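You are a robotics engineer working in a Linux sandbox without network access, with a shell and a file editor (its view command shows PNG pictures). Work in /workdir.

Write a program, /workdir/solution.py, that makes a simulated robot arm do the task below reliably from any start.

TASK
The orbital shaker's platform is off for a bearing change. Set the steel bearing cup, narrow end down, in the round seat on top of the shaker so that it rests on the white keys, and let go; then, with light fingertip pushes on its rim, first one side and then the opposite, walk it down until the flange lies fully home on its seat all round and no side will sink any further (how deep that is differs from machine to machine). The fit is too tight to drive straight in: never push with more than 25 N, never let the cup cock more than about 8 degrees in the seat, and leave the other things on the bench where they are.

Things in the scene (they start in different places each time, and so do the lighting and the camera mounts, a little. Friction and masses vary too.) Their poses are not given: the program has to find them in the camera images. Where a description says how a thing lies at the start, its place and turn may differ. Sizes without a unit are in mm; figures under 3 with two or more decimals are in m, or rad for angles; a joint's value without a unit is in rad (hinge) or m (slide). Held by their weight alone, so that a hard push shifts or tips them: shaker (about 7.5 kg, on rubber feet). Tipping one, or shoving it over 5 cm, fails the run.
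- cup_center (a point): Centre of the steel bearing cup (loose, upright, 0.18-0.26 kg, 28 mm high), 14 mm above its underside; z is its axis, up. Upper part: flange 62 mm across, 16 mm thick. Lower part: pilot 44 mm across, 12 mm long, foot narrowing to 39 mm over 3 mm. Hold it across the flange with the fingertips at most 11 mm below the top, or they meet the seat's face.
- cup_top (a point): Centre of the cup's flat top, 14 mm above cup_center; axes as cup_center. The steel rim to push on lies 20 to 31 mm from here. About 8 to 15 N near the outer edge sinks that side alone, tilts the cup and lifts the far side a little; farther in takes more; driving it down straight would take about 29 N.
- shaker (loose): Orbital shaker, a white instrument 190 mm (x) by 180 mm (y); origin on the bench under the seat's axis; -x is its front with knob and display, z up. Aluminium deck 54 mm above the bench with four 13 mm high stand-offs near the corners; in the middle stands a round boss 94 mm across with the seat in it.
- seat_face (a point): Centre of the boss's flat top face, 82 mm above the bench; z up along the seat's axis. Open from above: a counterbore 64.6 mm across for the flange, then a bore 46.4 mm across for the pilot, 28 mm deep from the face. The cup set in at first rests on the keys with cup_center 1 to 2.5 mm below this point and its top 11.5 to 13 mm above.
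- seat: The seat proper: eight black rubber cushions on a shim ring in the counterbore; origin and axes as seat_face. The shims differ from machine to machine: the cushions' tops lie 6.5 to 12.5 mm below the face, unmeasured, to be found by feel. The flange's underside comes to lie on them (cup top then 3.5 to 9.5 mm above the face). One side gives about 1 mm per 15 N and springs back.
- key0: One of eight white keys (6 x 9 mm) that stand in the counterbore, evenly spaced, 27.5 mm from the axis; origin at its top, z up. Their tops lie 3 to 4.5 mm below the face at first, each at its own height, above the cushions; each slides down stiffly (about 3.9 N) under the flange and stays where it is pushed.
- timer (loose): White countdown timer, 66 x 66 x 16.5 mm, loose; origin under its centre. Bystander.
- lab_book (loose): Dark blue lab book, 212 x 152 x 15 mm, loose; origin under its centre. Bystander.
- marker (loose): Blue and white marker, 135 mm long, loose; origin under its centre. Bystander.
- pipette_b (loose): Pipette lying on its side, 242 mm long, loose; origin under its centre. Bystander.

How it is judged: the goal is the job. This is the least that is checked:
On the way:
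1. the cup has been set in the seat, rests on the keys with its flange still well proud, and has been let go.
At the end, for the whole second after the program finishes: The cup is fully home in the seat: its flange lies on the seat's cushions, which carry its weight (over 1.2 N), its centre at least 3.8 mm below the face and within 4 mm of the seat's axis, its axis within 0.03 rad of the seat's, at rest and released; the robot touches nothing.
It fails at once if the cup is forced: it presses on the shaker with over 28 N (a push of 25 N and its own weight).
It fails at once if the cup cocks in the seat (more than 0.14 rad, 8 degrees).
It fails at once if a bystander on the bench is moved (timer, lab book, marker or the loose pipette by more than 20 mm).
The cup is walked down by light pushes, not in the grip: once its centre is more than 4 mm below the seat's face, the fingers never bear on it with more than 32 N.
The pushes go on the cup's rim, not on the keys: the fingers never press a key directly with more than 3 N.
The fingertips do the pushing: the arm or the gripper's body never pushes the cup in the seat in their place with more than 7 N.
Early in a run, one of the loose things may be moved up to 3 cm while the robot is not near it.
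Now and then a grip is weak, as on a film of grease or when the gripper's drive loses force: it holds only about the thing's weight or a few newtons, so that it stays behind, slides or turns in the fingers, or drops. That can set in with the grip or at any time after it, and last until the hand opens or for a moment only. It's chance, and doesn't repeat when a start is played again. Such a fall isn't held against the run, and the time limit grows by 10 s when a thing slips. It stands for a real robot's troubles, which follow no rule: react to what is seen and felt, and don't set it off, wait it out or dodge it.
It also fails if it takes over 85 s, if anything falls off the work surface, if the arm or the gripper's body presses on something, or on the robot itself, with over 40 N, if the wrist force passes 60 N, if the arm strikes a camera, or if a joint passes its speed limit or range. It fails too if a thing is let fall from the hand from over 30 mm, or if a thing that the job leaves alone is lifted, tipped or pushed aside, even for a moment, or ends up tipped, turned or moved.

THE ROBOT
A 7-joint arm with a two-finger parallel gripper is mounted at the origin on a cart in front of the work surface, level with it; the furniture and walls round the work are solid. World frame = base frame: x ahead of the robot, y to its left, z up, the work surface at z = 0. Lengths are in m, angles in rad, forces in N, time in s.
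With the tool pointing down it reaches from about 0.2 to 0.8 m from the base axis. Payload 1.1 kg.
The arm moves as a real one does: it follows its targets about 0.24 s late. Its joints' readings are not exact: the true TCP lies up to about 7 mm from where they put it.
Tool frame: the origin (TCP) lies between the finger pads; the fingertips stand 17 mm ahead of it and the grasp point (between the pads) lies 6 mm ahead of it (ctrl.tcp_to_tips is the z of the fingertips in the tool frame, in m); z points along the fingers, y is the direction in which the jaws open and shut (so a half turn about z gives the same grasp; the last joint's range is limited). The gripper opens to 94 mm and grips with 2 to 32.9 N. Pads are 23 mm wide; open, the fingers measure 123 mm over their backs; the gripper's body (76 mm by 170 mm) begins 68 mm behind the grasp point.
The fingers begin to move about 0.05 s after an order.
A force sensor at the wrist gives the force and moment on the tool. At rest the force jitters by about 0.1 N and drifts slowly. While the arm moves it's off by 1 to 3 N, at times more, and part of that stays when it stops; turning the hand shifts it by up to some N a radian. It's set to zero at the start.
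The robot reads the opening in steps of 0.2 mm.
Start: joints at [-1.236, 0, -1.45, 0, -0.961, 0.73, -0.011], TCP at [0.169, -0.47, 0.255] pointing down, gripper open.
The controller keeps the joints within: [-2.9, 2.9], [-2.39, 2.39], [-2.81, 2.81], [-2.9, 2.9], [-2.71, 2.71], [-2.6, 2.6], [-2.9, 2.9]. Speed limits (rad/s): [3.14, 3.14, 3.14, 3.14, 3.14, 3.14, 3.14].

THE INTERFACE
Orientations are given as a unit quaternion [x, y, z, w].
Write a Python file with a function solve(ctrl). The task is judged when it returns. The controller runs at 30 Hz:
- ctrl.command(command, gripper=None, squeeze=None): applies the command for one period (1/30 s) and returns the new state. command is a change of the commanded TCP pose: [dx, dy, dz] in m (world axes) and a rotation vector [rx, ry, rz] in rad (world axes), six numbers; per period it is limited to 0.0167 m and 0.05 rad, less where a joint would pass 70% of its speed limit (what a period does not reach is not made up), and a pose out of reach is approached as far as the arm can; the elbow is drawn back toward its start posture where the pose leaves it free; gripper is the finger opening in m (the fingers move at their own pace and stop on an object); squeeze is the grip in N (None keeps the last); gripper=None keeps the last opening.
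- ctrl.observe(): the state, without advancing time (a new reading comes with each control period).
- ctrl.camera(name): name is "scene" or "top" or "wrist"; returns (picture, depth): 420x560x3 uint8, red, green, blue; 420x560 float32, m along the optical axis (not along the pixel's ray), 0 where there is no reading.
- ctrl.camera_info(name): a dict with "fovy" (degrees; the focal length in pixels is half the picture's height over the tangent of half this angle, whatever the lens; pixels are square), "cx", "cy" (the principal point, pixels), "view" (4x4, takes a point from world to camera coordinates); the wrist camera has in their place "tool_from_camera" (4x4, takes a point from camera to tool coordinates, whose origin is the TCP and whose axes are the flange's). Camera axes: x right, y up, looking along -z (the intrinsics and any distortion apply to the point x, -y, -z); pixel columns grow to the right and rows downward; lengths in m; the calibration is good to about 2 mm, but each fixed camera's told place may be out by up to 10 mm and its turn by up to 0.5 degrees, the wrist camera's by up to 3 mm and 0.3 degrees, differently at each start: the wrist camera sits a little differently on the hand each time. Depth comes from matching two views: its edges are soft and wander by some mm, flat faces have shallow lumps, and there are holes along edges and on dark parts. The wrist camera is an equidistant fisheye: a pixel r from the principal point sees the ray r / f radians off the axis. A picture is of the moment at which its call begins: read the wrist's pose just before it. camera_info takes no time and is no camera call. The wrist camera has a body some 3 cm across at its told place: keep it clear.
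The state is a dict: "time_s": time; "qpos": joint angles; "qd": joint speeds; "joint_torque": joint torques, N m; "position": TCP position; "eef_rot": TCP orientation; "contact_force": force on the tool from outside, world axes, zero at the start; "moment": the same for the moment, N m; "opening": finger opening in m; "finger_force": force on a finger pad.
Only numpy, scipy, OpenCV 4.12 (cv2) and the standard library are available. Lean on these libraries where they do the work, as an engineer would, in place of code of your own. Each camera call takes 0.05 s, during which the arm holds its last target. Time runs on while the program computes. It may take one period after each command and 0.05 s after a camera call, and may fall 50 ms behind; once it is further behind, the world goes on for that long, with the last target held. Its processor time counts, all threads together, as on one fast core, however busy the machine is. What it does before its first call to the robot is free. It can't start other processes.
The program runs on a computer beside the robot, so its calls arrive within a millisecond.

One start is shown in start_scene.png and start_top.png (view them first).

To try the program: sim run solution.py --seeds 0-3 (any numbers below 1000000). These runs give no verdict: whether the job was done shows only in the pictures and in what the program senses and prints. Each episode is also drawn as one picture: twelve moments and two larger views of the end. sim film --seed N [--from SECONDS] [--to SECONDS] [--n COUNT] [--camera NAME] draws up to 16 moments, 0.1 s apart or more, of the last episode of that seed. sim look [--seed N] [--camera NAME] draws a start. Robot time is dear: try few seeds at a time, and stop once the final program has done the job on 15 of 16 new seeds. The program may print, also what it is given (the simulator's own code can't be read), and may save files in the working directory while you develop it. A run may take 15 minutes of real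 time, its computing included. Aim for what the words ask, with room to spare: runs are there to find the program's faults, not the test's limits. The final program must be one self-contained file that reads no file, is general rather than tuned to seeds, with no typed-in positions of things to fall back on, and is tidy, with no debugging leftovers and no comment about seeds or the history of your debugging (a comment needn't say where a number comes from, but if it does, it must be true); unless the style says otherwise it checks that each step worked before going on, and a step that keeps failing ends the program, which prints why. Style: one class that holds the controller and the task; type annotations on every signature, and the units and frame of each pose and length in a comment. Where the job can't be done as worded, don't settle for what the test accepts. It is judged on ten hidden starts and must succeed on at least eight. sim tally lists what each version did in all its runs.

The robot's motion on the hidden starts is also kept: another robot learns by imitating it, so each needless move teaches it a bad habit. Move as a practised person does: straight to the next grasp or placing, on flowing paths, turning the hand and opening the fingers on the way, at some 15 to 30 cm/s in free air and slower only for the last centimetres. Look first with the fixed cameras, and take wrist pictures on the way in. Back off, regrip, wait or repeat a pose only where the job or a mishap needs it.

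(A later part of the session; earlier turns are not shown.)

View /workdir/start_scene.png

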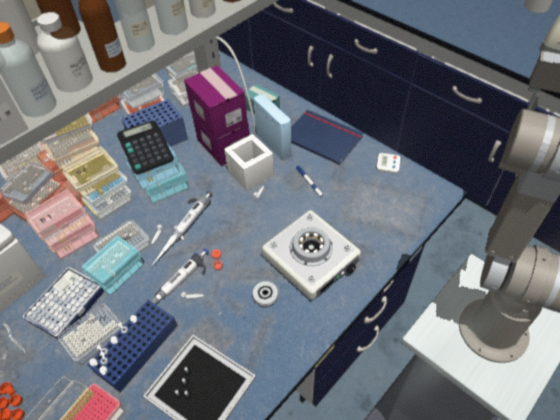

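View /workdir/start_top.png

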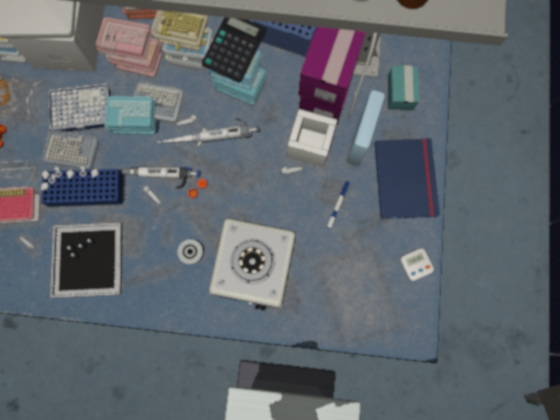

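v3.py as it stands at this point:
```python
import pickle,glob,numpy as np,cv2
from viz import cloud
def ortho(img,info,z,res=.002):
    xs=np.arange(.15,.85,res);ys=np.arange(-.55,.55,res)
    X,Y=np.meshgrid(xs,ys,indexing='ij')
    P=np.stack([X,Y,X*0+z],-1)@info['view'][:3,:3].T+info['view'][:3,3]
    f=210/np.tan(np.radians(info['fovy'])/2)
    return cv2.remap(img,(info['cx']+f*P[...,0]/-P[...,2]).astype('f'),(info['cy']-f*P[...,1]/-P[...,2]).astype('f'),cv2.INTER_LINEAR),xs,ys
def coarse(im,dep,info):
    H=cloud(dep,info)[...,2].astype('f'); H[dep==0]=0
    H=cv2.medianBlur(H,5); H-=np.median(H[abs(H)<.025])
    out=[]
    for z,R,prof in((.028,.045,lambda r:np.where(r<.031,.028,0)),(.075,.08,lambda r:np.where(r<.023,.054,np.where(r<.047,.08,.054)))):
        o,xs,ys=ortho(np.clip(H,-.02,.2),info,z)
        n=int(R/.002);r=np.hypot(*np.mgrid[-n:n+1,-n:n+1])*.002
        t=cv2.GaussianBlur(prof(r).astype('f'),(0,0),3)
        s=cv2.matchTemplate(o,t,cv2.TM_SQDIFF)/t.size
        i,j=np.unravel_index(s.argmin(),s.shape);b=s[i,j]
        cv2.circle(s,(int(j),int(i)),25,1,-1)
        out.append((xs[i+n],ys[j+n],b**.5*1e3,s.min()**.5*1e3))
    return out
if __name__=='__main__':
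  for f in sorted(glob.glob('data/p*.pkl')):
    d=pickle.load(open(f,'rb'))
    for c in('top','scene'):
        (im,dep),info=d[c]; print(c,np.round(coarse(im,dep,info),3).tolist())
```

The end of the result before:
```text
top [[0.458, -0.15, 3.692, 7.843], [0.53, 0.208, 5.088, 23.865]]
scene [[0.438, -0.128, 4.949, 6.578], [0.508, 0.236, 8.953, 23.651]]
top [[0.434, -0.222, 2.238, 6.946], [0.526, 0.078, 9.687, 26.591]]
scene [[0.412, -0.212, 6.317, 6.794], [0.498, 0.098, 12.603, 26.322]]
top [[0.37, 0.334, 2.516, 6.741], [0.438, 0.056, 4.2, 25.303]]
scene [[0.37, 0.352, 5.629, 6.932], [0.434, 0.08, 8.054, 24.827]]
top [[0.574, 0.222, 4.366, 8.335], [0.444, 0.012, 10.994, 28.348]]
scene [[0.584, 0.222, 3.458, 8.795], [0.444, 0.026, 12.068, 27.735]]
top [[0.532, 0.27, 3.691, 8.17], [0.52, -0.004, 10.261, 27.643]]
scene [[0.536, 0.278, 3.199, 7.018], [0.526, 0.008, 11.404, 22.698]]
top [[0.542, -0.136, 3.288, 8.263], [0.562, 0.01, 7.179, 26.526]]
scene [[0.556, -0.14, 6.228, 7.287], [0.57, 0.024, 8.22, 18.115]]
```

```bash
cd /workdir; cat > probe2.py <<'E'
import numpy as np, pickle, time, os, sys
sys.path.insert(0,'/workdir')
from v3 import coarse
from scipy.spatial.transform import Rotation as R
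def solve(ctrl):
    s=ctrl.observe(); log=[]; pics=[]
    st={'p':s['position'].copy(),'R':R.from_quat(s['eef_rot'])}
    def step(p,r,**k):
        d=np.r_[p-st['p'],(r*st['R'].inv()).as_rotvec()]
        s=ctrl.command(d,**k); st['p']=p.copy();st['R']=r
        log.append(dict(s,cmd=p.copy())); return s
    def go(p,r,T,**k):
        p0,r0=st['p'].copy(),st['R'];p=np.array(p);rv=(r*r0.inv()).as_rotvec();n=int(T*30)
        for i in range(1,n+1):
            u=i/n;u=u*u*(3-2*u); step(p0+(p-p0)*u,R.from_rotvec(rv*u)*r0,**k)
    def hold(n,**k):
        for i in range(n): s=step(st['p'],st['R'],**k)
        return s
    def pic(tag):
        s=ctrl.observe(); pics.append((tag,s,ctrl.camera('wrist')))
    pic('start')
    im,dep=ctrl.camera('top'); cup,seat=coarse(im,dep,ctrl.camera_info('top'))
    top=((im,dep),ctrl.camera_info('top'))
    D=R.from_quat([0,1,0,0])
    go([cup[0]-.06,cup[1],.2],D,2.5);pic('cupm');hold(15);pic('cup')
    go([cup[0]-.04,cup[1],.14],D,1);hold(15);pic('cup2')
    go([seat[0]-.06,seat[1],.2],D,1.5);pic('seatm');hold(15);pic('seat')
    go([seat[0]-.05,seat[1],.14],D,1);hold(15);pic('seat2')
    go([seat[0]-.04,seat[1],.12],D,1,gripper=0.0,squeeze=15);s=hold(15);pic('seat3')
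    f0=s['contact_force'][2]
    for i in range(400):
        s=step(st['p']-[0,0,(.005 if s['contact_force'][2]-f0<1.5 else .001)/30],D)
        if s['contact_force'][2]-f0>14:break
    hold(30)
    go(st['p']+[0,0,.004],D,2);hold(15)
    pickle.dump(dict(log=log,pics=pics,info=ctrl.camera_info('wrist'),top=top),open(f'/workdir/data/q{cup[0]:.3f}_{cup[1]:.3f}.pkl','wb'))
E
time sim run probe2.py --seeds 0-1; ls data pics
```

```text
seed 0: ran (21.77 s, 0.05 s of it while the program computed)
  peaks (forces smoothed over 0.04 s; joint_speed as a share of its limit): {'wrist_N': 16.57, 'joint_speed': 0.22}
seed 1: ran (21.42 s)
  peaks (forces smoothed over 0.04 s; joint_speed as a share of its limit): {'wrist_N': 15.72, 'joint_speed': 0.39}
seed 0 drawn, picture: /workdir/pics/film_8_0.png
seed 1 drawn, picture: /workdir/pics/film_8_1.png
2 run
data:
p1799219560.014.pkl
p1799219560.036.pkl
p1799219560.049.pkl
p1799219560.063.pkl
p1799219565.400.pkl
p1799219565.410.pkl
q0.434_-0.222.pkl
q0.574_0.222.pkl

pics:
film_8_0.png
film_8_1.png
look_1.png

real	0m28.140s
user	0m0.032s
sys	0m0.000s
```

```bash
cd /workdir; cat > v4.py <<'E'
import pickle,glob,numpy as np,cv2
np.set_printoptions(precision=2,suppress=True,linewidth=200)
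rows=[]
for f in sorted(glob.glob('data/q*.pkl')):
    d=pickle.load(open(f,'rb'))
    ims=[p[2][0][...,::-1] for p in d['pics']]
    rows+= [np.hstack(ims[:4]),np.hstack(ims[4:])]
    L=d['log']
    for i,s in enumerate(L):
        if (i%8==0 and (s['contact_force'][2]>1 or i<330) ) or (i>len(L)-190 and i%4==0 and len(rows)==2):
            print(f"{s['time_s']:.2f}",s['cmd']*1e3,(s['position']-s['cmd'])*1e3,s['contact_force'],s['moment']*1e3,round(s['opening']*1e3,1),round(s['finger_force'],1))
    print()
cv2.imwrite('c.png',np.vstack(rows))
E
python3 v4.py
```

View /workdir/c.png

View /workdir/pics/film_8_0.png

```text
0.18 [ 169.48 -469.86  254.64] [-0.11 -0.13  0.03] [0.03 0.09 0.02] [ 1.04 -1.46 -2.34] 94.0 0.0
0.45 [ 177.51 -460.13  252.5 ] [-7.88 -9.76  2.18] [-0.08 -0.14  0.26] [-8.82 16.9   2.45] 94.0 0.0
0.72 [ 196.15 -437.54  247.52] [-15.71 -19.87   4.81] [-0.93 -0.44 -0.25] [12.22  8.64 -8.69] 94.0 0.0
0.98 [ 222.43 -405.69  240.5 ] [-21.56 -27.19   6.85] [-1.01 -0.54 -0.94] [-0.29 10.29 -2.78] 94.0 0.0
1.25 [ 253.36 -368.21  232.23] [-25.56 -32.31   8.02] [-0.89 -0.01  0.1 ] [-10.22  23.38  -4.62] 94.0 0.0
1.52 [ 285.97 -328.69  223.52] [-27.31 -34.57   8.53] [-0.21  0.98 -0.27] [ -7.23  32.82 -10.71] 94.0 0.0
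1.78 [ 317.28 -290.74  215.16] [-26.54 -33.64   8.29] [-2.48  0.56 -0.42] [ -3.74  39.41 -10.47] 94.0 0.0
2.05 [ 344.3  -258.    207.94] [-23.45 -29.21   7.26] [0.33 0.02 0.11] [-9.04 36.91 -2.33] 94.0 0.0
2.32 [ 364.06 -234.05  202.66] [-19.01 -20.58   6.35] [-1.44  0.76  1.09] [-19.53  43.42 -10.49] 94.0 0.0
2.58 [ 373.57 -222.52  200.11] [ -9.13 -11.01   5.73] [-1.2  -0.23  0.09] [ -6.29  42.   -13.04] 94.0 0.0
2.90 [ 374. -222.  200.] [-1.18 -1.68  1.3 ] [-0.96 -0.62 -0.03] [-21.11  40.36  -7.33] 94.0 0.0
3.17 [ 374. -222.  200.] [-0.27 -0.8   0.87] [-1.1  -0.4  -0.48] [-23.85  36.95  -5.26] 94.0 0.0
3.48 [ 376.76 -222.    191.72] [-2.16 -0.9   8.43] [-1.33 -0.04  0.08] [-15.47  60.28  -9.9 ] 94.0 0.0
3.75 [ 384. -222.  170.] [-5.66 -0.7  18.2 ] [-1.44 -0.35 -0.34] [-13.48  63.85 -16.1 ] 94.0 0.0
4.02 [ 391.24 -222.    148.28] [-5.79 -0.29 18.7 ] [-1.57  0.45  0.27] [-8.4  60.92 -7.78] 94.0 0.0
4.28 [ 394. -222.  140.] [-2.44 -0.16  8.17] [-1.15 -0.4  -0.36] [-15.11  53.21 -16.05] 94.0 0.0
4.55 [ 394. -222.  140.] [-0.13 -0.23  1.97] [-1.04 -0.22 -0.06] [-26.14  47.51 -14.5 ] 94.0 0.0
4.87 [ 394.41 -220.27  140.35] [-0.19 -2.    0.71] [-1.41 -0.53  0.03] [-31.78  56.56 -12.51] 94.0 0.0
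5.13 [ 403.09 -184.14  147.57] [ -6.06 -29.94  -7.88] [-2.24 -1.21 -1.32] [-59.4   65.11  -4.15] 94.0 0.0
5.40 [ 419.34 -116.4   161.12] [-10.97 -56.89 -12.24] [-2.12 -0.06 -1.49] [-55.21  63.52 -14.23] 94.0 0.0
5.67 [438.33 -37.28 176.94] [-15.99 -67.63 -18.27] [-0.19 -0.31  0.53] [-31.9   51.1  -10.79] 94.0 0.0
5.93 [455.2   32.99 191.  ] [-14.43 -62.09 -14.43] [0.27 0.06 1.44] [-17.21  46.02 -15.57] 94.0 0.0
6.20 [465.08  74.18 199.24] [-11.64 -38.3   -9.59] [-1.37 -0.29  0.42] [-4.16 41.94 -8.02] 94.0 0.0
6.52 [466.  78. 200.] [-2.9  -4.97 -1.62] [-1.89 -0.7  -0.34] [-5.48 51.18 -3.41] 94.0 0.0
6.78 [466.  78. 200.] [-0.61 -0.53  0.33] [-1.52 -0.28 -0.17] [-23.56  61.72 -14.76] 94.0 0.0
7.10 [467.04  78.   193.76] [-0.95 -0.36  6.67] [-1.48 -0.06  0.1 ] [-23.64  64.12 -14.8 ] 94.0 0.0
7.37 [470.5  78.  173. ] [ 0.16  0.23 21.3 ] [-0.88 -0.23  0.45] [-30.93  52.63 -13.26] 94.0 0.0
7.63 [474.25  78.   150.52] [-2.56  0.39 20.01] [-1.54 -0.27 -0.36] [-21.21  55.1  -13.22] 94.0 0.0
7.90 [476.  78. 140.] [-1.67  0.8  10.1 ] [-1.16  0.23  0.24] [-34.61  48.75  -9.2 ] 94.0 0.0
8.17 [476.  78. 140.] [-0.36  1.01  2.26] [-1.42 -0.33  0.03] [-25.69  52.07  -7.25] 94.0 0.0
8.48 [476.03  78.   139.93] [-0.1   1.04  1.16] [-1.43 -0.11  0.34] [  3.05  68.51 -11.42] 94.0 0.0
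8.75 [478.16  78.   135.68] [-1.54 -0.24  4.39] [-1.03 -0.27  0.05] [-26.32  55.69 -11.24] 51.9 0.0
9.02 [481.99  78.   128.01] [-2.89 -0.75  7.01] [-1.6  -0.62  0.24] [-31.29  74.84  -9.01] 2.8 0.0
9.28 [485.26  78.   121.48] [-2.63 -0.74  6.22] [-1.15 -0.51  0.21] [-25.62  58.85 -12.39] 0.6 0.0
9.55 [486.  78. 120.] [-0.81 -0.76  2.23] [-1.1  -0.51 -0.3 ] [-34.05  59.12  -4.06] 0.6 0.0
9.82 [486.  78. 120.] [-0.09 -0.75  0.95] [-1.22 -0.71 -0.05] [-39.69  50.14 -13.26] 0.6 0.0
10.13 [486.    78.   119.33] [ 0.05 -0.74  1.39] [-1.18 -0.75  0.04] [-41.28  53.48  -5.89] 0.6 0.0
10.40 [486.  78. 118.] [ 0.55 -0.66  2.32] [-1.35 -0.56  0.18] [-36.68  53.66 -10.1 ] 0.6 0.0
10.67 [486.    78.   116.67] [ 0.1  -0.73  1.91] [-0.96 -0.63  0.35] [-35.8   50.11  -6.19] 0.6 0.0
10.93 [486.    78.   115.33] [ 0.15 -0.73  1.97] [-1.2  -0.53 -0.02] [-26.38  61.01 -11.76] 0.6 0.0
11.20 [486.  78. 114.] [ 0.15 -0.72  1.97] [-1.5  -0.31 -0.28] [-33.85  59.15 -20.49] 0.6 0.0
11.47 [486.    78.   112.67] [ 0.15 -0.71  1.97] [-1.49 -0.67 -0.48] [-49.03  60.57 -16.1 ] 0.6 0.0
14.27 [486.    78.    98.67] [ 0.08 -0.26  1.96] [-1.57 -0.5   0.09] [-28.44  63.72 -18.12] 0.6 0.0
14.40 [486.  78.  98.] [ 0.08 -0.26  1.97] [-1.19 -0.63  0.01] [-39.06  61.   -10.94] 0.6 0.0
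14.53 [486.    78.    97.33] [ 0.08 -0.26  1.96] [-1.16 -0.42  0.27] [-39.95  54.94 -15.88] 0.6 0.0
14.67 [486.    78.    96.67] [ 0.08 -0.26  1.96] [-1.27 -0.54  0.02] [-26.18  53.61  -8.8 ] 0.6 0.0
14.80 [486.  78.  96.] [ 0.08 -0.26  2.05] [-1.72 -0.52  2.08] [-38.19 154.01 -10.93] 0.6 1.1
14.93 [486.    78.    95.87] [ 0.1  -0.26  2.15] [-2.44 -0.6   4.26] [-66.47 316.67 -13.08] 0.6 2.2
15.07 [486.    78.    95.73] [ 0.1  -0.26  2.26] [-3.18 -0.6   6.34] [-85.14 454.16 -11.46] 0.6 3.2
15.20 [486.   78.   95.6] [ 0.11 -0.26  2.38] [-4.07 -0.87  7.38] [-99.95 617.59 -10.78] 0.6 3.7
15.33 [486.    78.    95.47] [ 0.11 -0.26  2.51] [-3.92 -0.75  7.4 ] [-103.85  616.4    -5.75] 0.6 3.7
15.47 [486.    78.    95.33] [ 0.11 -0.26  2.65] [-3.93 -0.83  7.36] [-106.1   611.1   -11.09] 0.6 3.7
15.60 [486.   78.   95.2] [ 0.11 -0.26  2.78] [-4.01 -0.98  7.48] [-106.8   614.36   -8.83] 0.6 3.7
15.73 [486.    78.    95.07] [ 0.11 -0.26  2.91] [-4.6  -0.85  7.86] [-131.11  738.13  -11.24] 0.6 4.0
15.87 [486.    78.    94.93] [ 0.1  -0.26  3.01] [-4.23 -0.68 10.77] [-104.71  672.75   -9.19] 0.6 5.4
16.00 [486.   78.   94.8] [ 0.1  -0.26  3.14] [-4.72 -0.82 11.27] [-124.83  792.34  -14.09] 0.6 5.7
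16.13 [486.    78.    94.67] [ 0.1  -0.26  3.27] [-4.86 -0.85 11.26] [-120.53  788.98  -10.67] 0.6 5.7
16.27 [486.    78.    94.53] [ 0.1  -0.26  3.41] [-4.82 -0.95 11.29] [-130.99  791.95  -14.97] 0.6 5.7
16.40 [486.   78.   94.4] [ 0.1  -0.26  3.54] [-4.91 -0.86 11.18] [-127.02  796.04  -13.93] 0.6 5.7
16.53 [486.    78.    94.27] [ 0.11 -0.26  3.67] [-5.47 -0.88 11.76] [-144.29  890.18  -12.56] 0.6 5.9
16.67 [486.    78.    94.13] [ 0.11 -0.26  3.8 ] [-5.42 -0.88 11.73] [-145.49  918.35  -12.83] 0.6 5.9
16.80 [486.  78.  94.] [ 0.11 -0.26  3.94] [-5.39 -0.88 11.84] [-141.66  910.87   -9.62] 0.6 5.9
16.93 [486.    78.    93.87] [ 0.11 -0.26  4.07] [-5.28 -0.92 12.53] [-136.7   916.46  -14.79] 0.6 6.3
17.07 [486.    78.    93.83] [ 0.11 -0.26  4.07] [-6.27 -1.06 15.58] [-156.75 1079.81  -14.76] 0.6 7.9
17.20 [486.    78.    93.83] [ 0.1  -0.26  4.07] [-6.23 -1.1  15.71] [-159.06 1077.24  -15.62] 0.6 7.9
17.33 [486.    78.    93.83] [ 0.11 -0.26  4.08] [-6.31 -0.97 15.6 ] [-164.36 1087.05  -10.5 ] 0.6 7.9
17.47 [486.    78.    93.83] [ 0.11 -0.26  4.07] [-6.26 -1.12 15.66] [-166.43 1081.32  -17.01] 0.6 7.9
17.60 [486.    78.    93.83] [ 0.11 -0.26  4.07] [-6.3  -1.12 15.54] [-164.85 1078.97   -9.89] 0.6 7.9
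17.73 [486.    78.    93.83] [ 0.11 -0.26  4.07] [-6.29 -0.97 15.5 ] [-160.68 1077.39  -13.77] 0.6 7.9
17.87 [486.    78.    93.83] [ 0.11 -0.26  4.07] [-6.3  -1.1  15.65] [-159.68 1075.04   -9.06] 0.6 7.9
18.00 [486.    78.    93.84] [ 0.11 -0.26  4.07] [-6.24 -0.91 15.7 ] [-161.83 1075.62  -13.61] 0.6 7.9
18.13 [486.    78.    93.91] [ 0.11 -0.25  3.99] [-6.31 -0.97 15.73] [-160.53 1080.87  -14.91] 0.6 7.9
18.27 [486.    78.    94.08] [ 0.11 -0.26  3.83] [-6.31 -0.93 15.55] [-162.46 1084.68  -14.49] 0.6 7.9
18.40 [486.    78.    94.32] [ 0.11 -0.26  3.6 ] [-6.2  -1.03 15.58] [-162.82 1080.89  -10.33] 0.6 7.9
18.53 [486.    78.    94.61] [ 0.11 -0.26  3.29] [-6.26 -1.02 15.66] [-155.48 1085.81  -11.87] 0.6 7.9
18.67 [486.    78.    94.96] [ 0.11 -0.26  2.95] [-6.4  -1.03 15.61] [-159.45 1080.33   -5.94] 0.6 7.9
18.80 [486.    78.    95.34] [ 0.11 -0.26  2.57] [-6.31 -1.04 15.43] [-164.72 1082.07  -10.53] 0.6 7.9
18.93 [486.    78.    95.73] [ 0.1  -0.26  2.17] [-6.29 -1.05 15.55] [-162.96 1080.03  -15.92] 0.6 7.9
19.07 [486.    78.    96.13] [ 0.11 -0.26  1.77] [-6.3  -1.01 15.58] [-162.26 1078.41   -9.86] 0.6 7.9
19.20 [486.    78.    96.52] [ 0.11 -0.26  1.39] [-6.21 -1.1  15.6 ] [-159.48 1082.45  -15.03] 0.6 7.9
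19.33 [486.    78.    96.88] [ 0.11 -0.26  1.02] [-6.4  -0.98 15.45] [-160.8  1080.36  -11.66] 0.6 7.9
19.47 [486.    78.    97.21] [ 0.11 -0.26  0.7 ] [-6.4  -1.03 15.63] [-159.33 1077.14   -9.28] 0.6 7.9
19.60 [486.    78.    97.48] [ 0.11 -0.26  0.43] [-6.23 -0.99 15.65] [-162.32 1083.98   -6.81] 0.6 7.9
19.73 [486.    78.    97.68] [ 0.11 -0.26  0.22] [-6.23 -1.   15.72] [-164.02 1078.23  -12.69] 0.6 7.9
19.87 [486.   78.   97.8] [ 0.11 -0.26  0.1 ] [-6.27 -1.14 15.69] [-161.33 1073.05  -13.81] 0.6 7.9
20.00 [486.    78.    97.83] [ 0.1  -0.26  0.07] [-5.58 -0.87 15.11] [-146.28  941.64  -12.93] 0.6 7.6
20.13 [486.    78.    97.83] [ 0.1  -0.26  0.07] [-5.65 -0.87 15.16] [-141.88  946.23  -12.52] 0.6 7.6
20.27 [486.    78.    97.83] [ 0.1  -0.26  0.08] [-5.57 -0.79 15.09] [-136.28  945.92  -13.87] 0.6 7.6
20.40 [486.    78.    97.83] [ 0.1  -0.26  0.07] [-5.68 -0.91 15.09] [-138.1   947.39  -11.07] 0.6 7.6

0.13 [ 169.56 -469.62  254.64] [-0.18 -0.37  0.03] [-0.01  0.01 -0.05] [ 0.78  2.13 -2.38] 94.0 0.0
0.40 [ 183.07 -442.48  252.49] [-12.29 -25.2    2.19] [-0.01 -0.67  0.69] [-49.33  10.82  -5.93] 94.0 0.0
0.67 [ 214.47 -379.44  247.51] [-25.72 -52.69   5.12] [-0.65 -0.05 -1.08] [-25.27  11.86  -5.59] 94.0 0.0
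0.93 [ 258.72 -290.58  240.49] [-35.89 -76.13   7.78] [-1.02 -0.08 -0.54] [-15.41  10.31  -2.27] 94.0 0.0
1.20 [ 310.82 -185.97  232.23] [-41.52 -91.6    9.23] [ 0.2   0.14 -0.7 ] [-13.66   7.28  -3.7 ] 94.0 0.0
1.47 [365.74 -75.69 223.52] [-43.1  -99.11   9.49] [ 1.14  1.49 -1.34] [-12.71  -9.65  -7.58] 94.0 0.0
1.73 [418.47  30.17 215.15] [-46.75 -96.62   7.48] [-0.2   1.25 -1.11] [ 0.88 22.11 -9.42] 94.0 0.0
2.00 [463.98 121.56 207.94] [-40.88 -86.08   7.29] [ 0.45  1.22 -0.79] [  5.61   4.52 -14.72] 94.0 0.0
2.27 [497.25 188.37 202.66] [-31.95 -64.69   6.08] [1.68 1.06 0.87] [ 14.69  -2.31 -12.48] 94.0 0.0
2.53 [513.28 220.55 200.11] [-18.59 -33.85   3.41] [0.05 2.23 0.18] [ 17.89  -8.82 -10.71] 94.0 0.0
2.85 [514. 222. 200.] [-3.56 -4.61  1.43] [0.67 1.02 0.15] [  5.68   9.7  -10.63] 94.0 0.0
3.12 [514. 222. 200.] [-0.71 -0.87  1.06] [0.48 0.98 0.15] [ -8.87   5.36 -23.06] 94.0 0.0
3.43 [516.76 222.   191.72] [-2.65 -0.2   8.38] [0.31 1.02 0.37] [ -6.88  13.28 -16.04] 94.0 0.0
3.70 [524. 222. 170.] [-3.97  2.29 21.98] [ 0.34  0.78 -0.32] [ -8.3    2.65 -23.22] 94.0 0.0
3.97 [531.24 222.   148.28] [-6.56  2.97 19.71] [-0.17  1.31 -1.43] [ -7.21  18.17 -13.45] 94.0 0.0
4.23 [534. 222. 140.] [-2.7   0.27  8.33] [ 0.67  0.61 -0.54] [ -9.97   5.37 -17.85] 94.0 0.0
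4.50 [534. 222. 140.] [-0.17 -0.48  2.05] [0.38 0.91 0.13] [-15.44   4.56 -21.69] 94.0 0.0
4.82 [533.14 220.79 140.35] [1.05 0.7  0.75] [ 0.31  1.12 -0.05] [-18.4    8.52 -21.42] 94.0 0.0
5.08 [515.07 195.5  147.57] [15.36 20.19 -9.82] [ 0.23  1.89 -0.38] [ 21.18 -13.55 -17.79] 94.0 0.0
5.35 [481.2  148.08 161.12] [ 28.69  38.4  -11.5 ] [ 0.25 -0.03  0.16] [  8.84  -4.14 -15.58] 94.0 0.0
5.62 [441.64  92.7  176.94] [ 34.74  45.99 -12.81] [ 0.04  1.94 -0.13] [ -7.42   6.95 -12.69] 94.0 0.0
5.88 [406.51  43.51 191.  ] [ 31.96  41.49 -11.08] [ 0.09  1.07 -0.37] [-12.53  14.12 -19.02] 94.0 0.0
6.15 [385.91  14.68 199.24] [20.01 25.   -6.46] [ 0.59  1.16 -0.03] [-31.63  28.53 -23.73] 94.0 0.0
6.47 [384.  12. 200.] [ 3.18  2.52 -0.24] [ 0.42  0.83 -0.32] [-21.71  22.28 -17.58] 94.0 0.0
6.73 [384.  12. 200.] [ 0.63 -0.36  0.44] [0.35 0.87 0.23] [ -7.09  10.73 -19.47] 94.0 0.0
7.05 [385.04  12.   193.76] [-1.01 -0.73  6.51] [ 0.95  0.98 -0.12] [-10.39  -3.71 -13.77] 94.0 0.0
7.32 [388.5  12.  173. ] [-3.29 -0.79 19.87] [-0.06  0.43  0.57] [ -2.08  17.89 -14.69] 94.0 0.0
7.58 [392.25  12.   150.52] [-3.14 -0.8  20.01] [0.06 0.98 0.1 ] [ -8.79   5.97 -18.23] 94.0 0.0
7.85 [394.  12. 140.] [-1.65 -0.3  10.05] [-0.19  1.55 -0.17] [ -2.7   11.31 -22.2 ] 94.0 0.0
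8.12 [394.  12. 140.] [-0.18 -0.3   2.23] [0.35 1.06 0.35] [ -8.88   9.54 -15.73] 94.0 0.0
8.43 [394.03  12.   139.93] [ 0.12 -0.29  1.14] [0.34 1.12 0.15] [ -9.42  18.83 -17.93] 94.0 0.0
8.70 [396.16  12.   135.68] [-1.51 -0.28  4.38] [0.16 0.92 0.09] [ -8.11  16.02 -14.44] 51.9 0.0
8.97 [399.99  12.   128.01] [-2.95 -0.25  7.01] [ 0.08  0.78 -0.11] [ -7.12  16.22 -13.26] 2.8 0.0
9.23 [403.26  12.   121.48] [-2.68 -0.19  6.24] [0.61 1.09 0.35] [ -3.98   5.14 -15.16] 0.6 0.0
9.50 [404.  12. 120.] [-0.78 -0.15  2.34] [ 0.46  0.88 -0.18] [ -9.12   7.83 -14.67] 0.6 0.0
9.77 [404.  12. 120.] [ 0.01 -0.13  1.1 ] [0.44 1.07 0.47] [ -4.36  15.   -25.56] 0.6 0.0
10.08 [404.    12.   119.33] [ 0.13 -0.66  1.51] [0.37 0.96 0.2 ] [ -7.02   8.93 -20.2 ] 0.6 0.0
10.35 [404.  12. 118.] [ 0.14 -0.66  1.9 ] [0.34 0.76 0.2 ] [ -7.83  13.05 -14.65] 0.6 0.0
10.62 [404.    12.   116.67] [ 0.11 -0.66  1.95] [ 0.76  1.11 -0.03] [ -7.32  12.28 -17.55] 0.6 0.0
10.88 [404.    12.   115.33] [ 0.12 -0.66  1.97] [0.75 0.91 0.12] [-10.83  11.8  -14.51] 0.6 0.0
11.15 [404.  12. 114.] [ 0.12 -0.66  1.97] [ 0.66  0.99 -0.25] [ -7.4    5.11 -19.75] 0.6 0.0
11.42 [404.    12.   112.67] [ 0.12 -0.66  1.97] [ 0.63  0.92 -0.09] [ -6.59  10.16 -10.87] 0.6 0.0
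14.88 [404.    12.    95.73] [ 0.11 -0.06  2.09] [-0.72  1.18  4.04] [-33.66 208.81 -28.99] 0.6 2.0
15.15 [404.    12.    95.47] [ 0.13 -0.06  2.31] [-2.08  1.11  7.38] [-65.97 421.89 -43.45] 0.6 3.7
15.42 [404.   12.   95.2] [ 0.13 -0.06  2.56] [-2.48  1.15  8.78] [-77.81 506.61 -50.39] 0.6 4.4
15.68 [404.    12.    94.93] [ 0.14 -0.06  2.81] [-3.01  1.27  9.9 ] [-86.64 578.96 -56.08] 0.6 5.0
15.95 [404.    12.    94.67] [ 0.14 -0.06  3.06] [-3.5   1.19 11.1 ] [-100.35  657.12  -58.37] 0.6 5.5
16.22 [404.   12.   94.4] [ 0.15 -0.06  3.31] [-3.91  1.11 12.31] [-103.69  724.5   -63.11] 0.6 6.1
16.48 [404.    12.    94.13] [ 0.15 -0.06  3.56] [-4.42  1.13 13.56] [-108.1   798.86  -67.55] 0.6 6.7
16.75 [404.  12.  94.] [ 0.16 -0.06  3.68] [-4.9   1.32 14.71] [-121.85  869.93  -78.66] 0.6 7.3
17.02 [404.  12.  94.] [ 0.16 -0.06  3.68] [-4.94  1.32 14.77] [-118.81  897.79  -72.13] 0.6 7.4
17.28 [404.  12.  94.] [ 0.16 -0.06  3.68] [-4.85  1.33 14.87] [-120.19  900.59  -71.93] 0.6 7.4
17.55 [404.  12.  94.] [ 0.16 -0.06  3.68] [-5.02  1.26 14.83] [-126.74  899.75  -74.54] 0.6 7.4
17.82 [404.    12.    94.11] [ 0.16 -0.06  3.57] [-5.09  1.27 14.77] [-117.37  907.2   -71.05] 0.6 7.4
18.08 [404.    12.    94.55] [ 0.16 -0.07  3.13] [-4.94  1.25 14.87] [-120.1   907.54  -72.87] 0.6 7.4
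18.35 [404.    12.    95.22] [ 0.16 -0.06  2.46] [-4.91  1.28 14.87] [-122.92  904.23  -76.97] 0.6 7.4
18.62 [404.  12.  96.] [ 0.16 -0.06  1.68] [-4.88  1.42 14.84] [-122.69  906.49  -75.21] 0.6 7.4
18.88 [404.    12.    96.78] [ 0.16 -0.06  0.9 ] [-5.01  1.29 14.86] [-120.94  906.44  -70.41] 0.6 7.4
19.15 [404.    12.    97.45] [ 0.16 -0.06  0.23] [-5.01  1.24 14.81] [-122.98  907.29  -76.63] 0.6 7.4
19.42 [404.    12.    97.89] [ 0.16 -0.06 -0.21] [-5.    1.25 14.81] [-122.54  900.54  -75.83] 0.6 7.4
19.68 [404.  12.  98.] [ 0.15 -0.06 -0.31] [-4.48  1.21 14.32] [-121.55  776.39  -60.58] 0.6 7.2
19.95 [404.  12.  98.] [ 0.15 -0.06 -0.31] [-4.43  1.28 14.44] [-115.4   786.65  -63.21] 0.6 7.2
```

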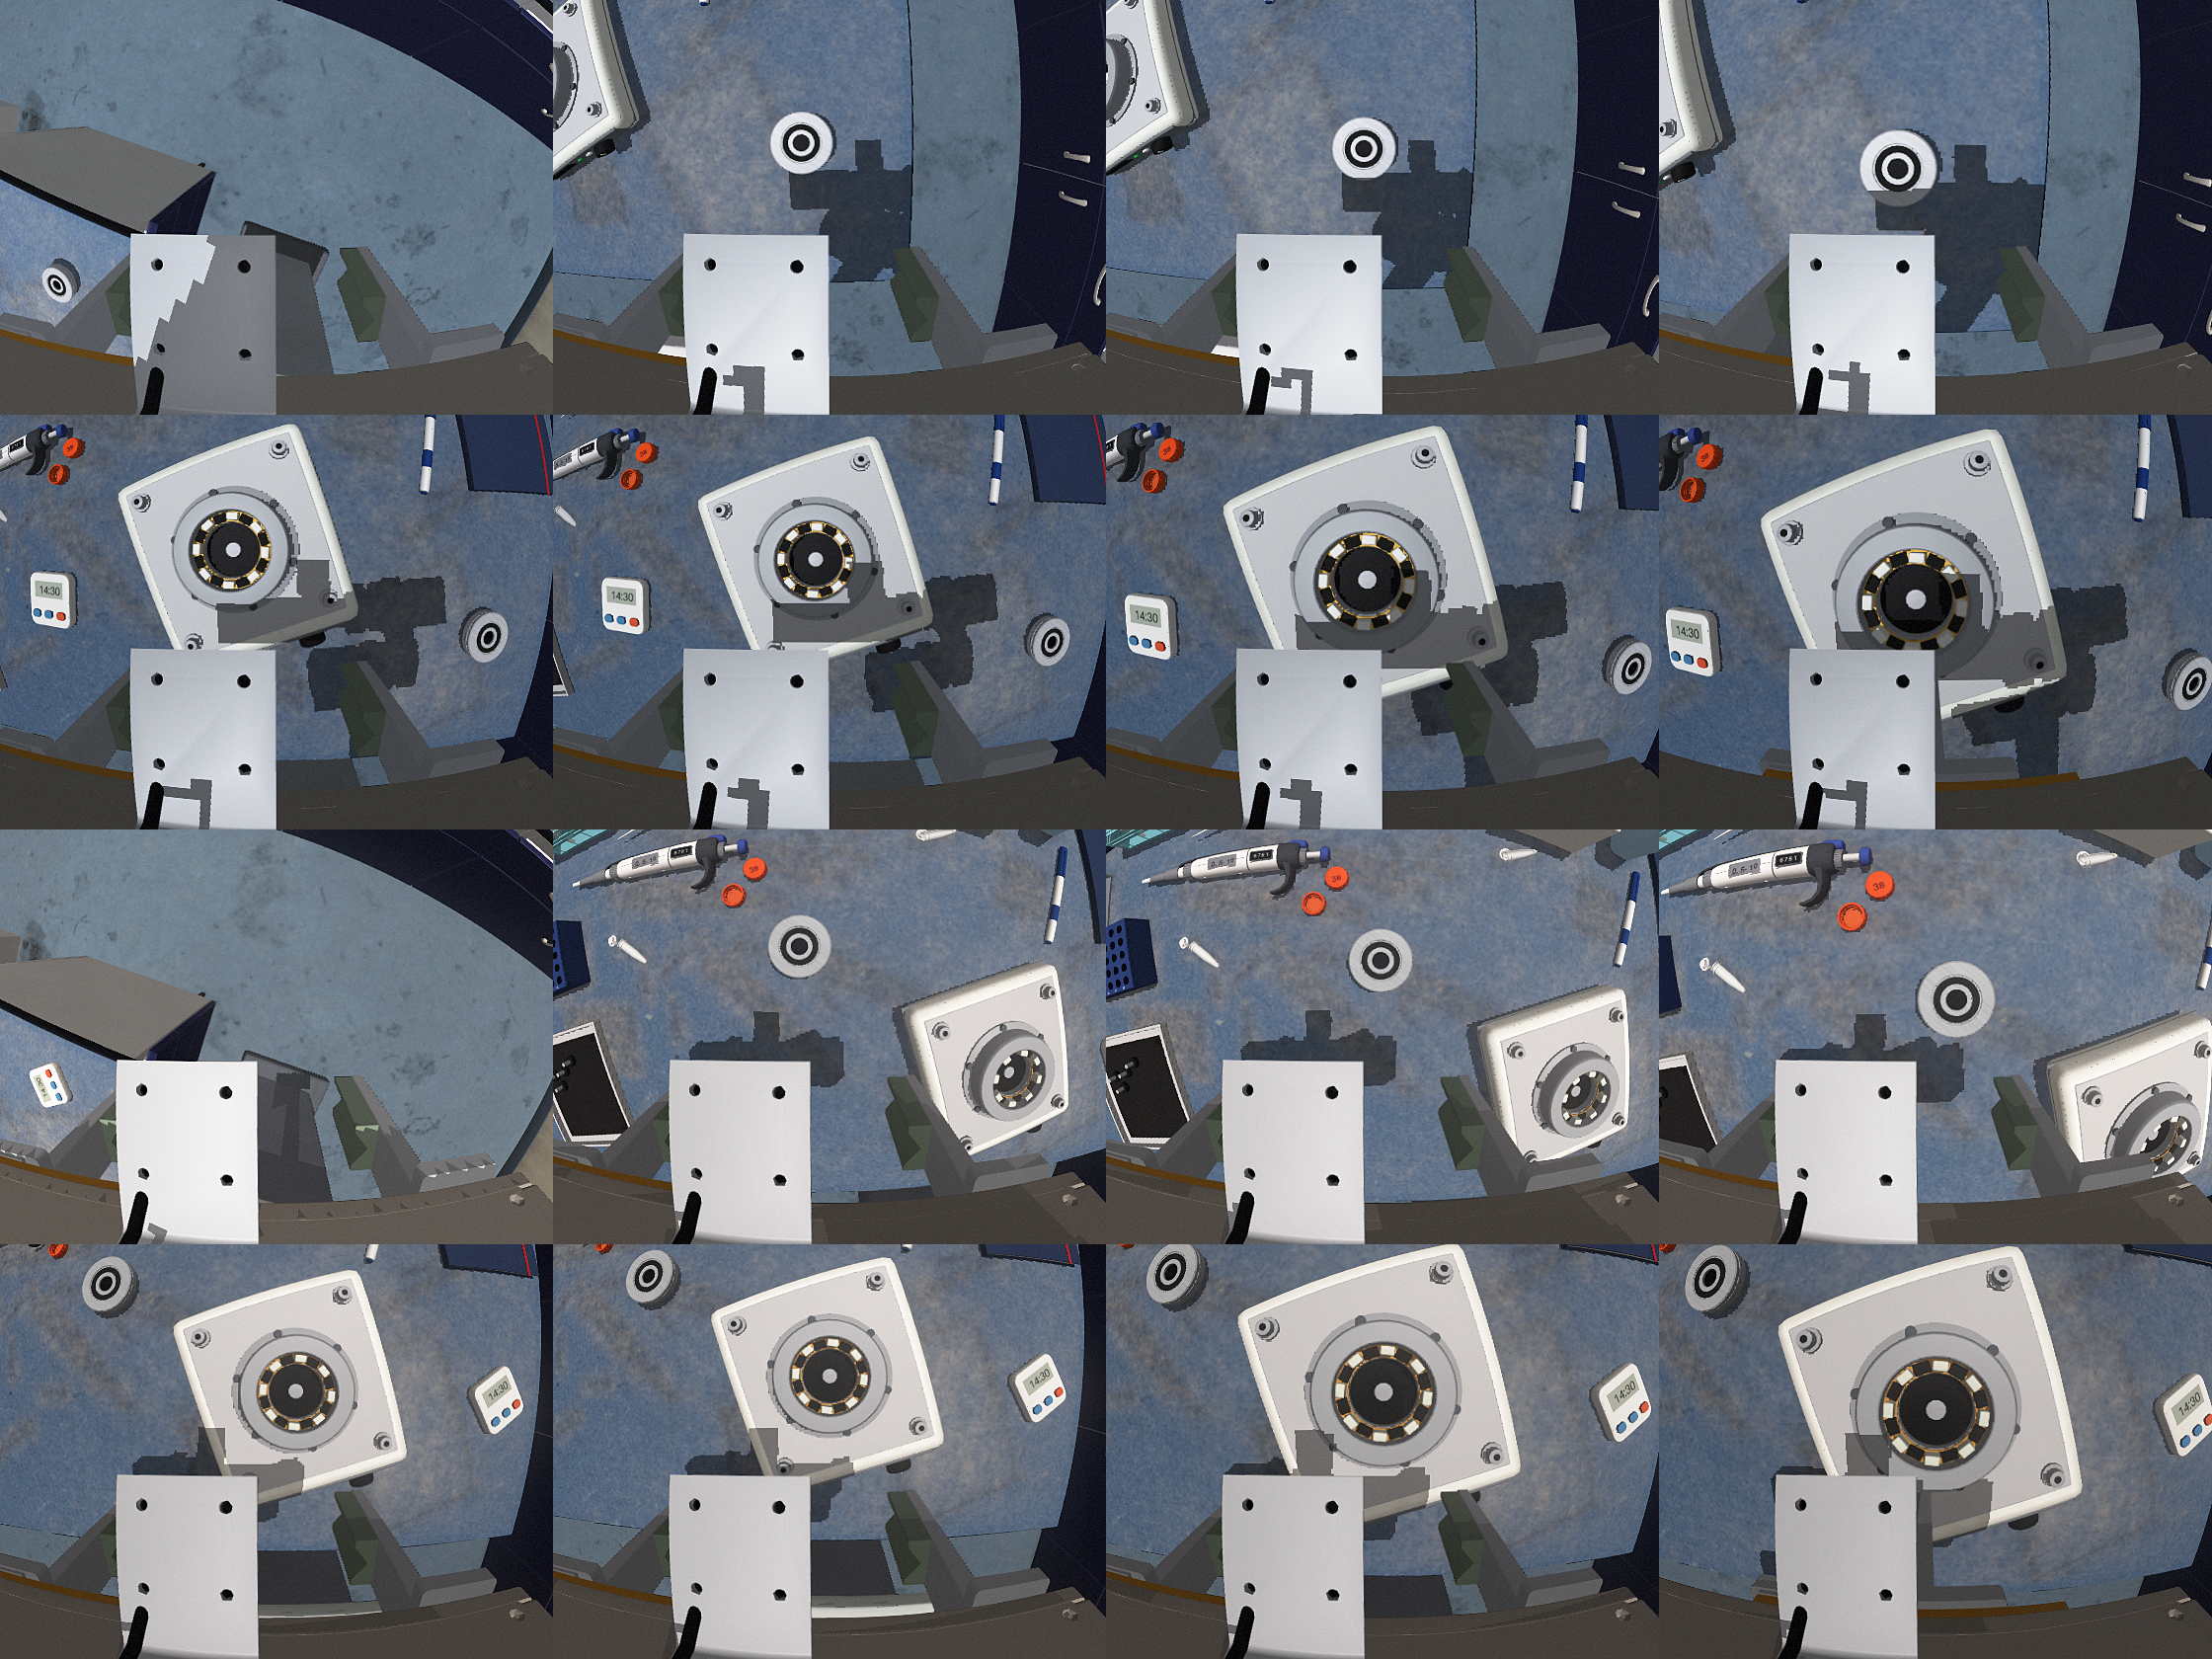

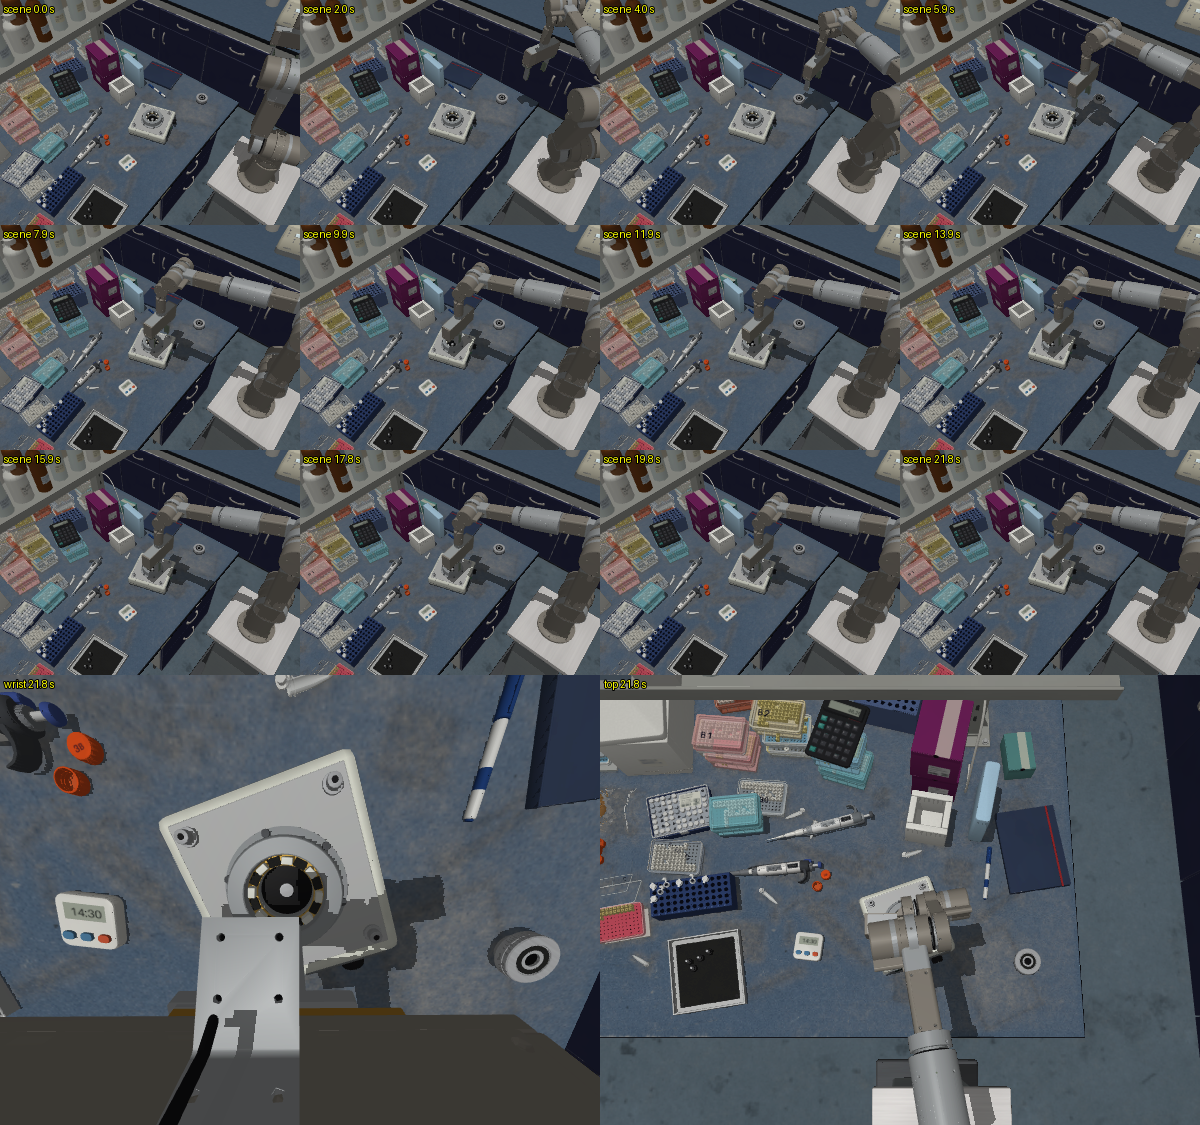

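```bash
cd /workdir; cat > wv.py <<'E'
import pickle,glob,numpy as np,cv2
from scipy.spatial.transform import Rotation as R
np.set_printoptions(precision=2,suppress=True,linewidth=200)
def pose(s,info):
    T=np.eye(4);T[:3,:3]=R.from_quat(s['eef_rot']).as_matrix();T[:3,3]=s['position'];return T@info['tool_from_camera']
def proj(P,T,info):
    c=(P-T[:3,3])@T[:3,:3];f=210/np.tan(np.radians(info['fovy'])/2)
    r=np.hypot(c[...,0],c[...,1])+1e-12;k=f*np.arctan2(r,-c[...,2])/r
    return (info['cx']+k*c[...,0]).astype('f'),(info['cy']-k*c[...,1]).astype('f')
def cloud(dep,T,info):
    f=210/np.tan(np.radians(info['fovy'])/2);v,u=np.mgrid[:420,:560]
    x=(u-info['cx'])/f;y=-(v-info['cy'])/f;a=np.hypot(x,y)+1e-9;k=np.tan(a)/a
    return np.stack([x*k*dep,y*k*dep,-dep],-1)@T[:3,:3].T+T[:3,3]
if __name__=='__main__':
  from v3 import coarse
  rows=[]
  for f in sorted(glob.glob('data/q*.pkl')):
    d=pickle.load(open(f,'rb'));(im,dep),ti=d['top'];cup,seat=coarse(im,dep,ti);info=d['info']
    r=[];r2=[]
    for k,c,z in((3,cup,.028),(5,seat,.082),(6,seat,.082)):
        _,s,(im,dep)=d['pics'][k];T=pose(s,info)
        g=np.arange(-.07,.07,.00025);X,Y=np.meshgrid(c[0]-g,c[1]-g,indexing='ij')
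        u,v=proj(np.stack([X,Y,X*0+z],-1),T,info)
        r.append(cv2.remap(im,u,v,cv2.INTER_CUBIC)[...,::-1])
        H=cloud(dep,T,info)[...,2];h=cv2.applyColorMap(np.clip((H-z+.01)/.02*255,0,255).astype(np.uint8),cv2.COLORMAP_TURBO);h[dep==0]=0
        r2.append(cv2.remap(h,u,v,cv2.INTER_NEAREST))
    rows+=[np.hstack(r),np.hstack(r2)]
  cv2.imwrite('c.png',np.vstack(rows[:3]))
E
python3 wv.py
```

View /workdir/c.png

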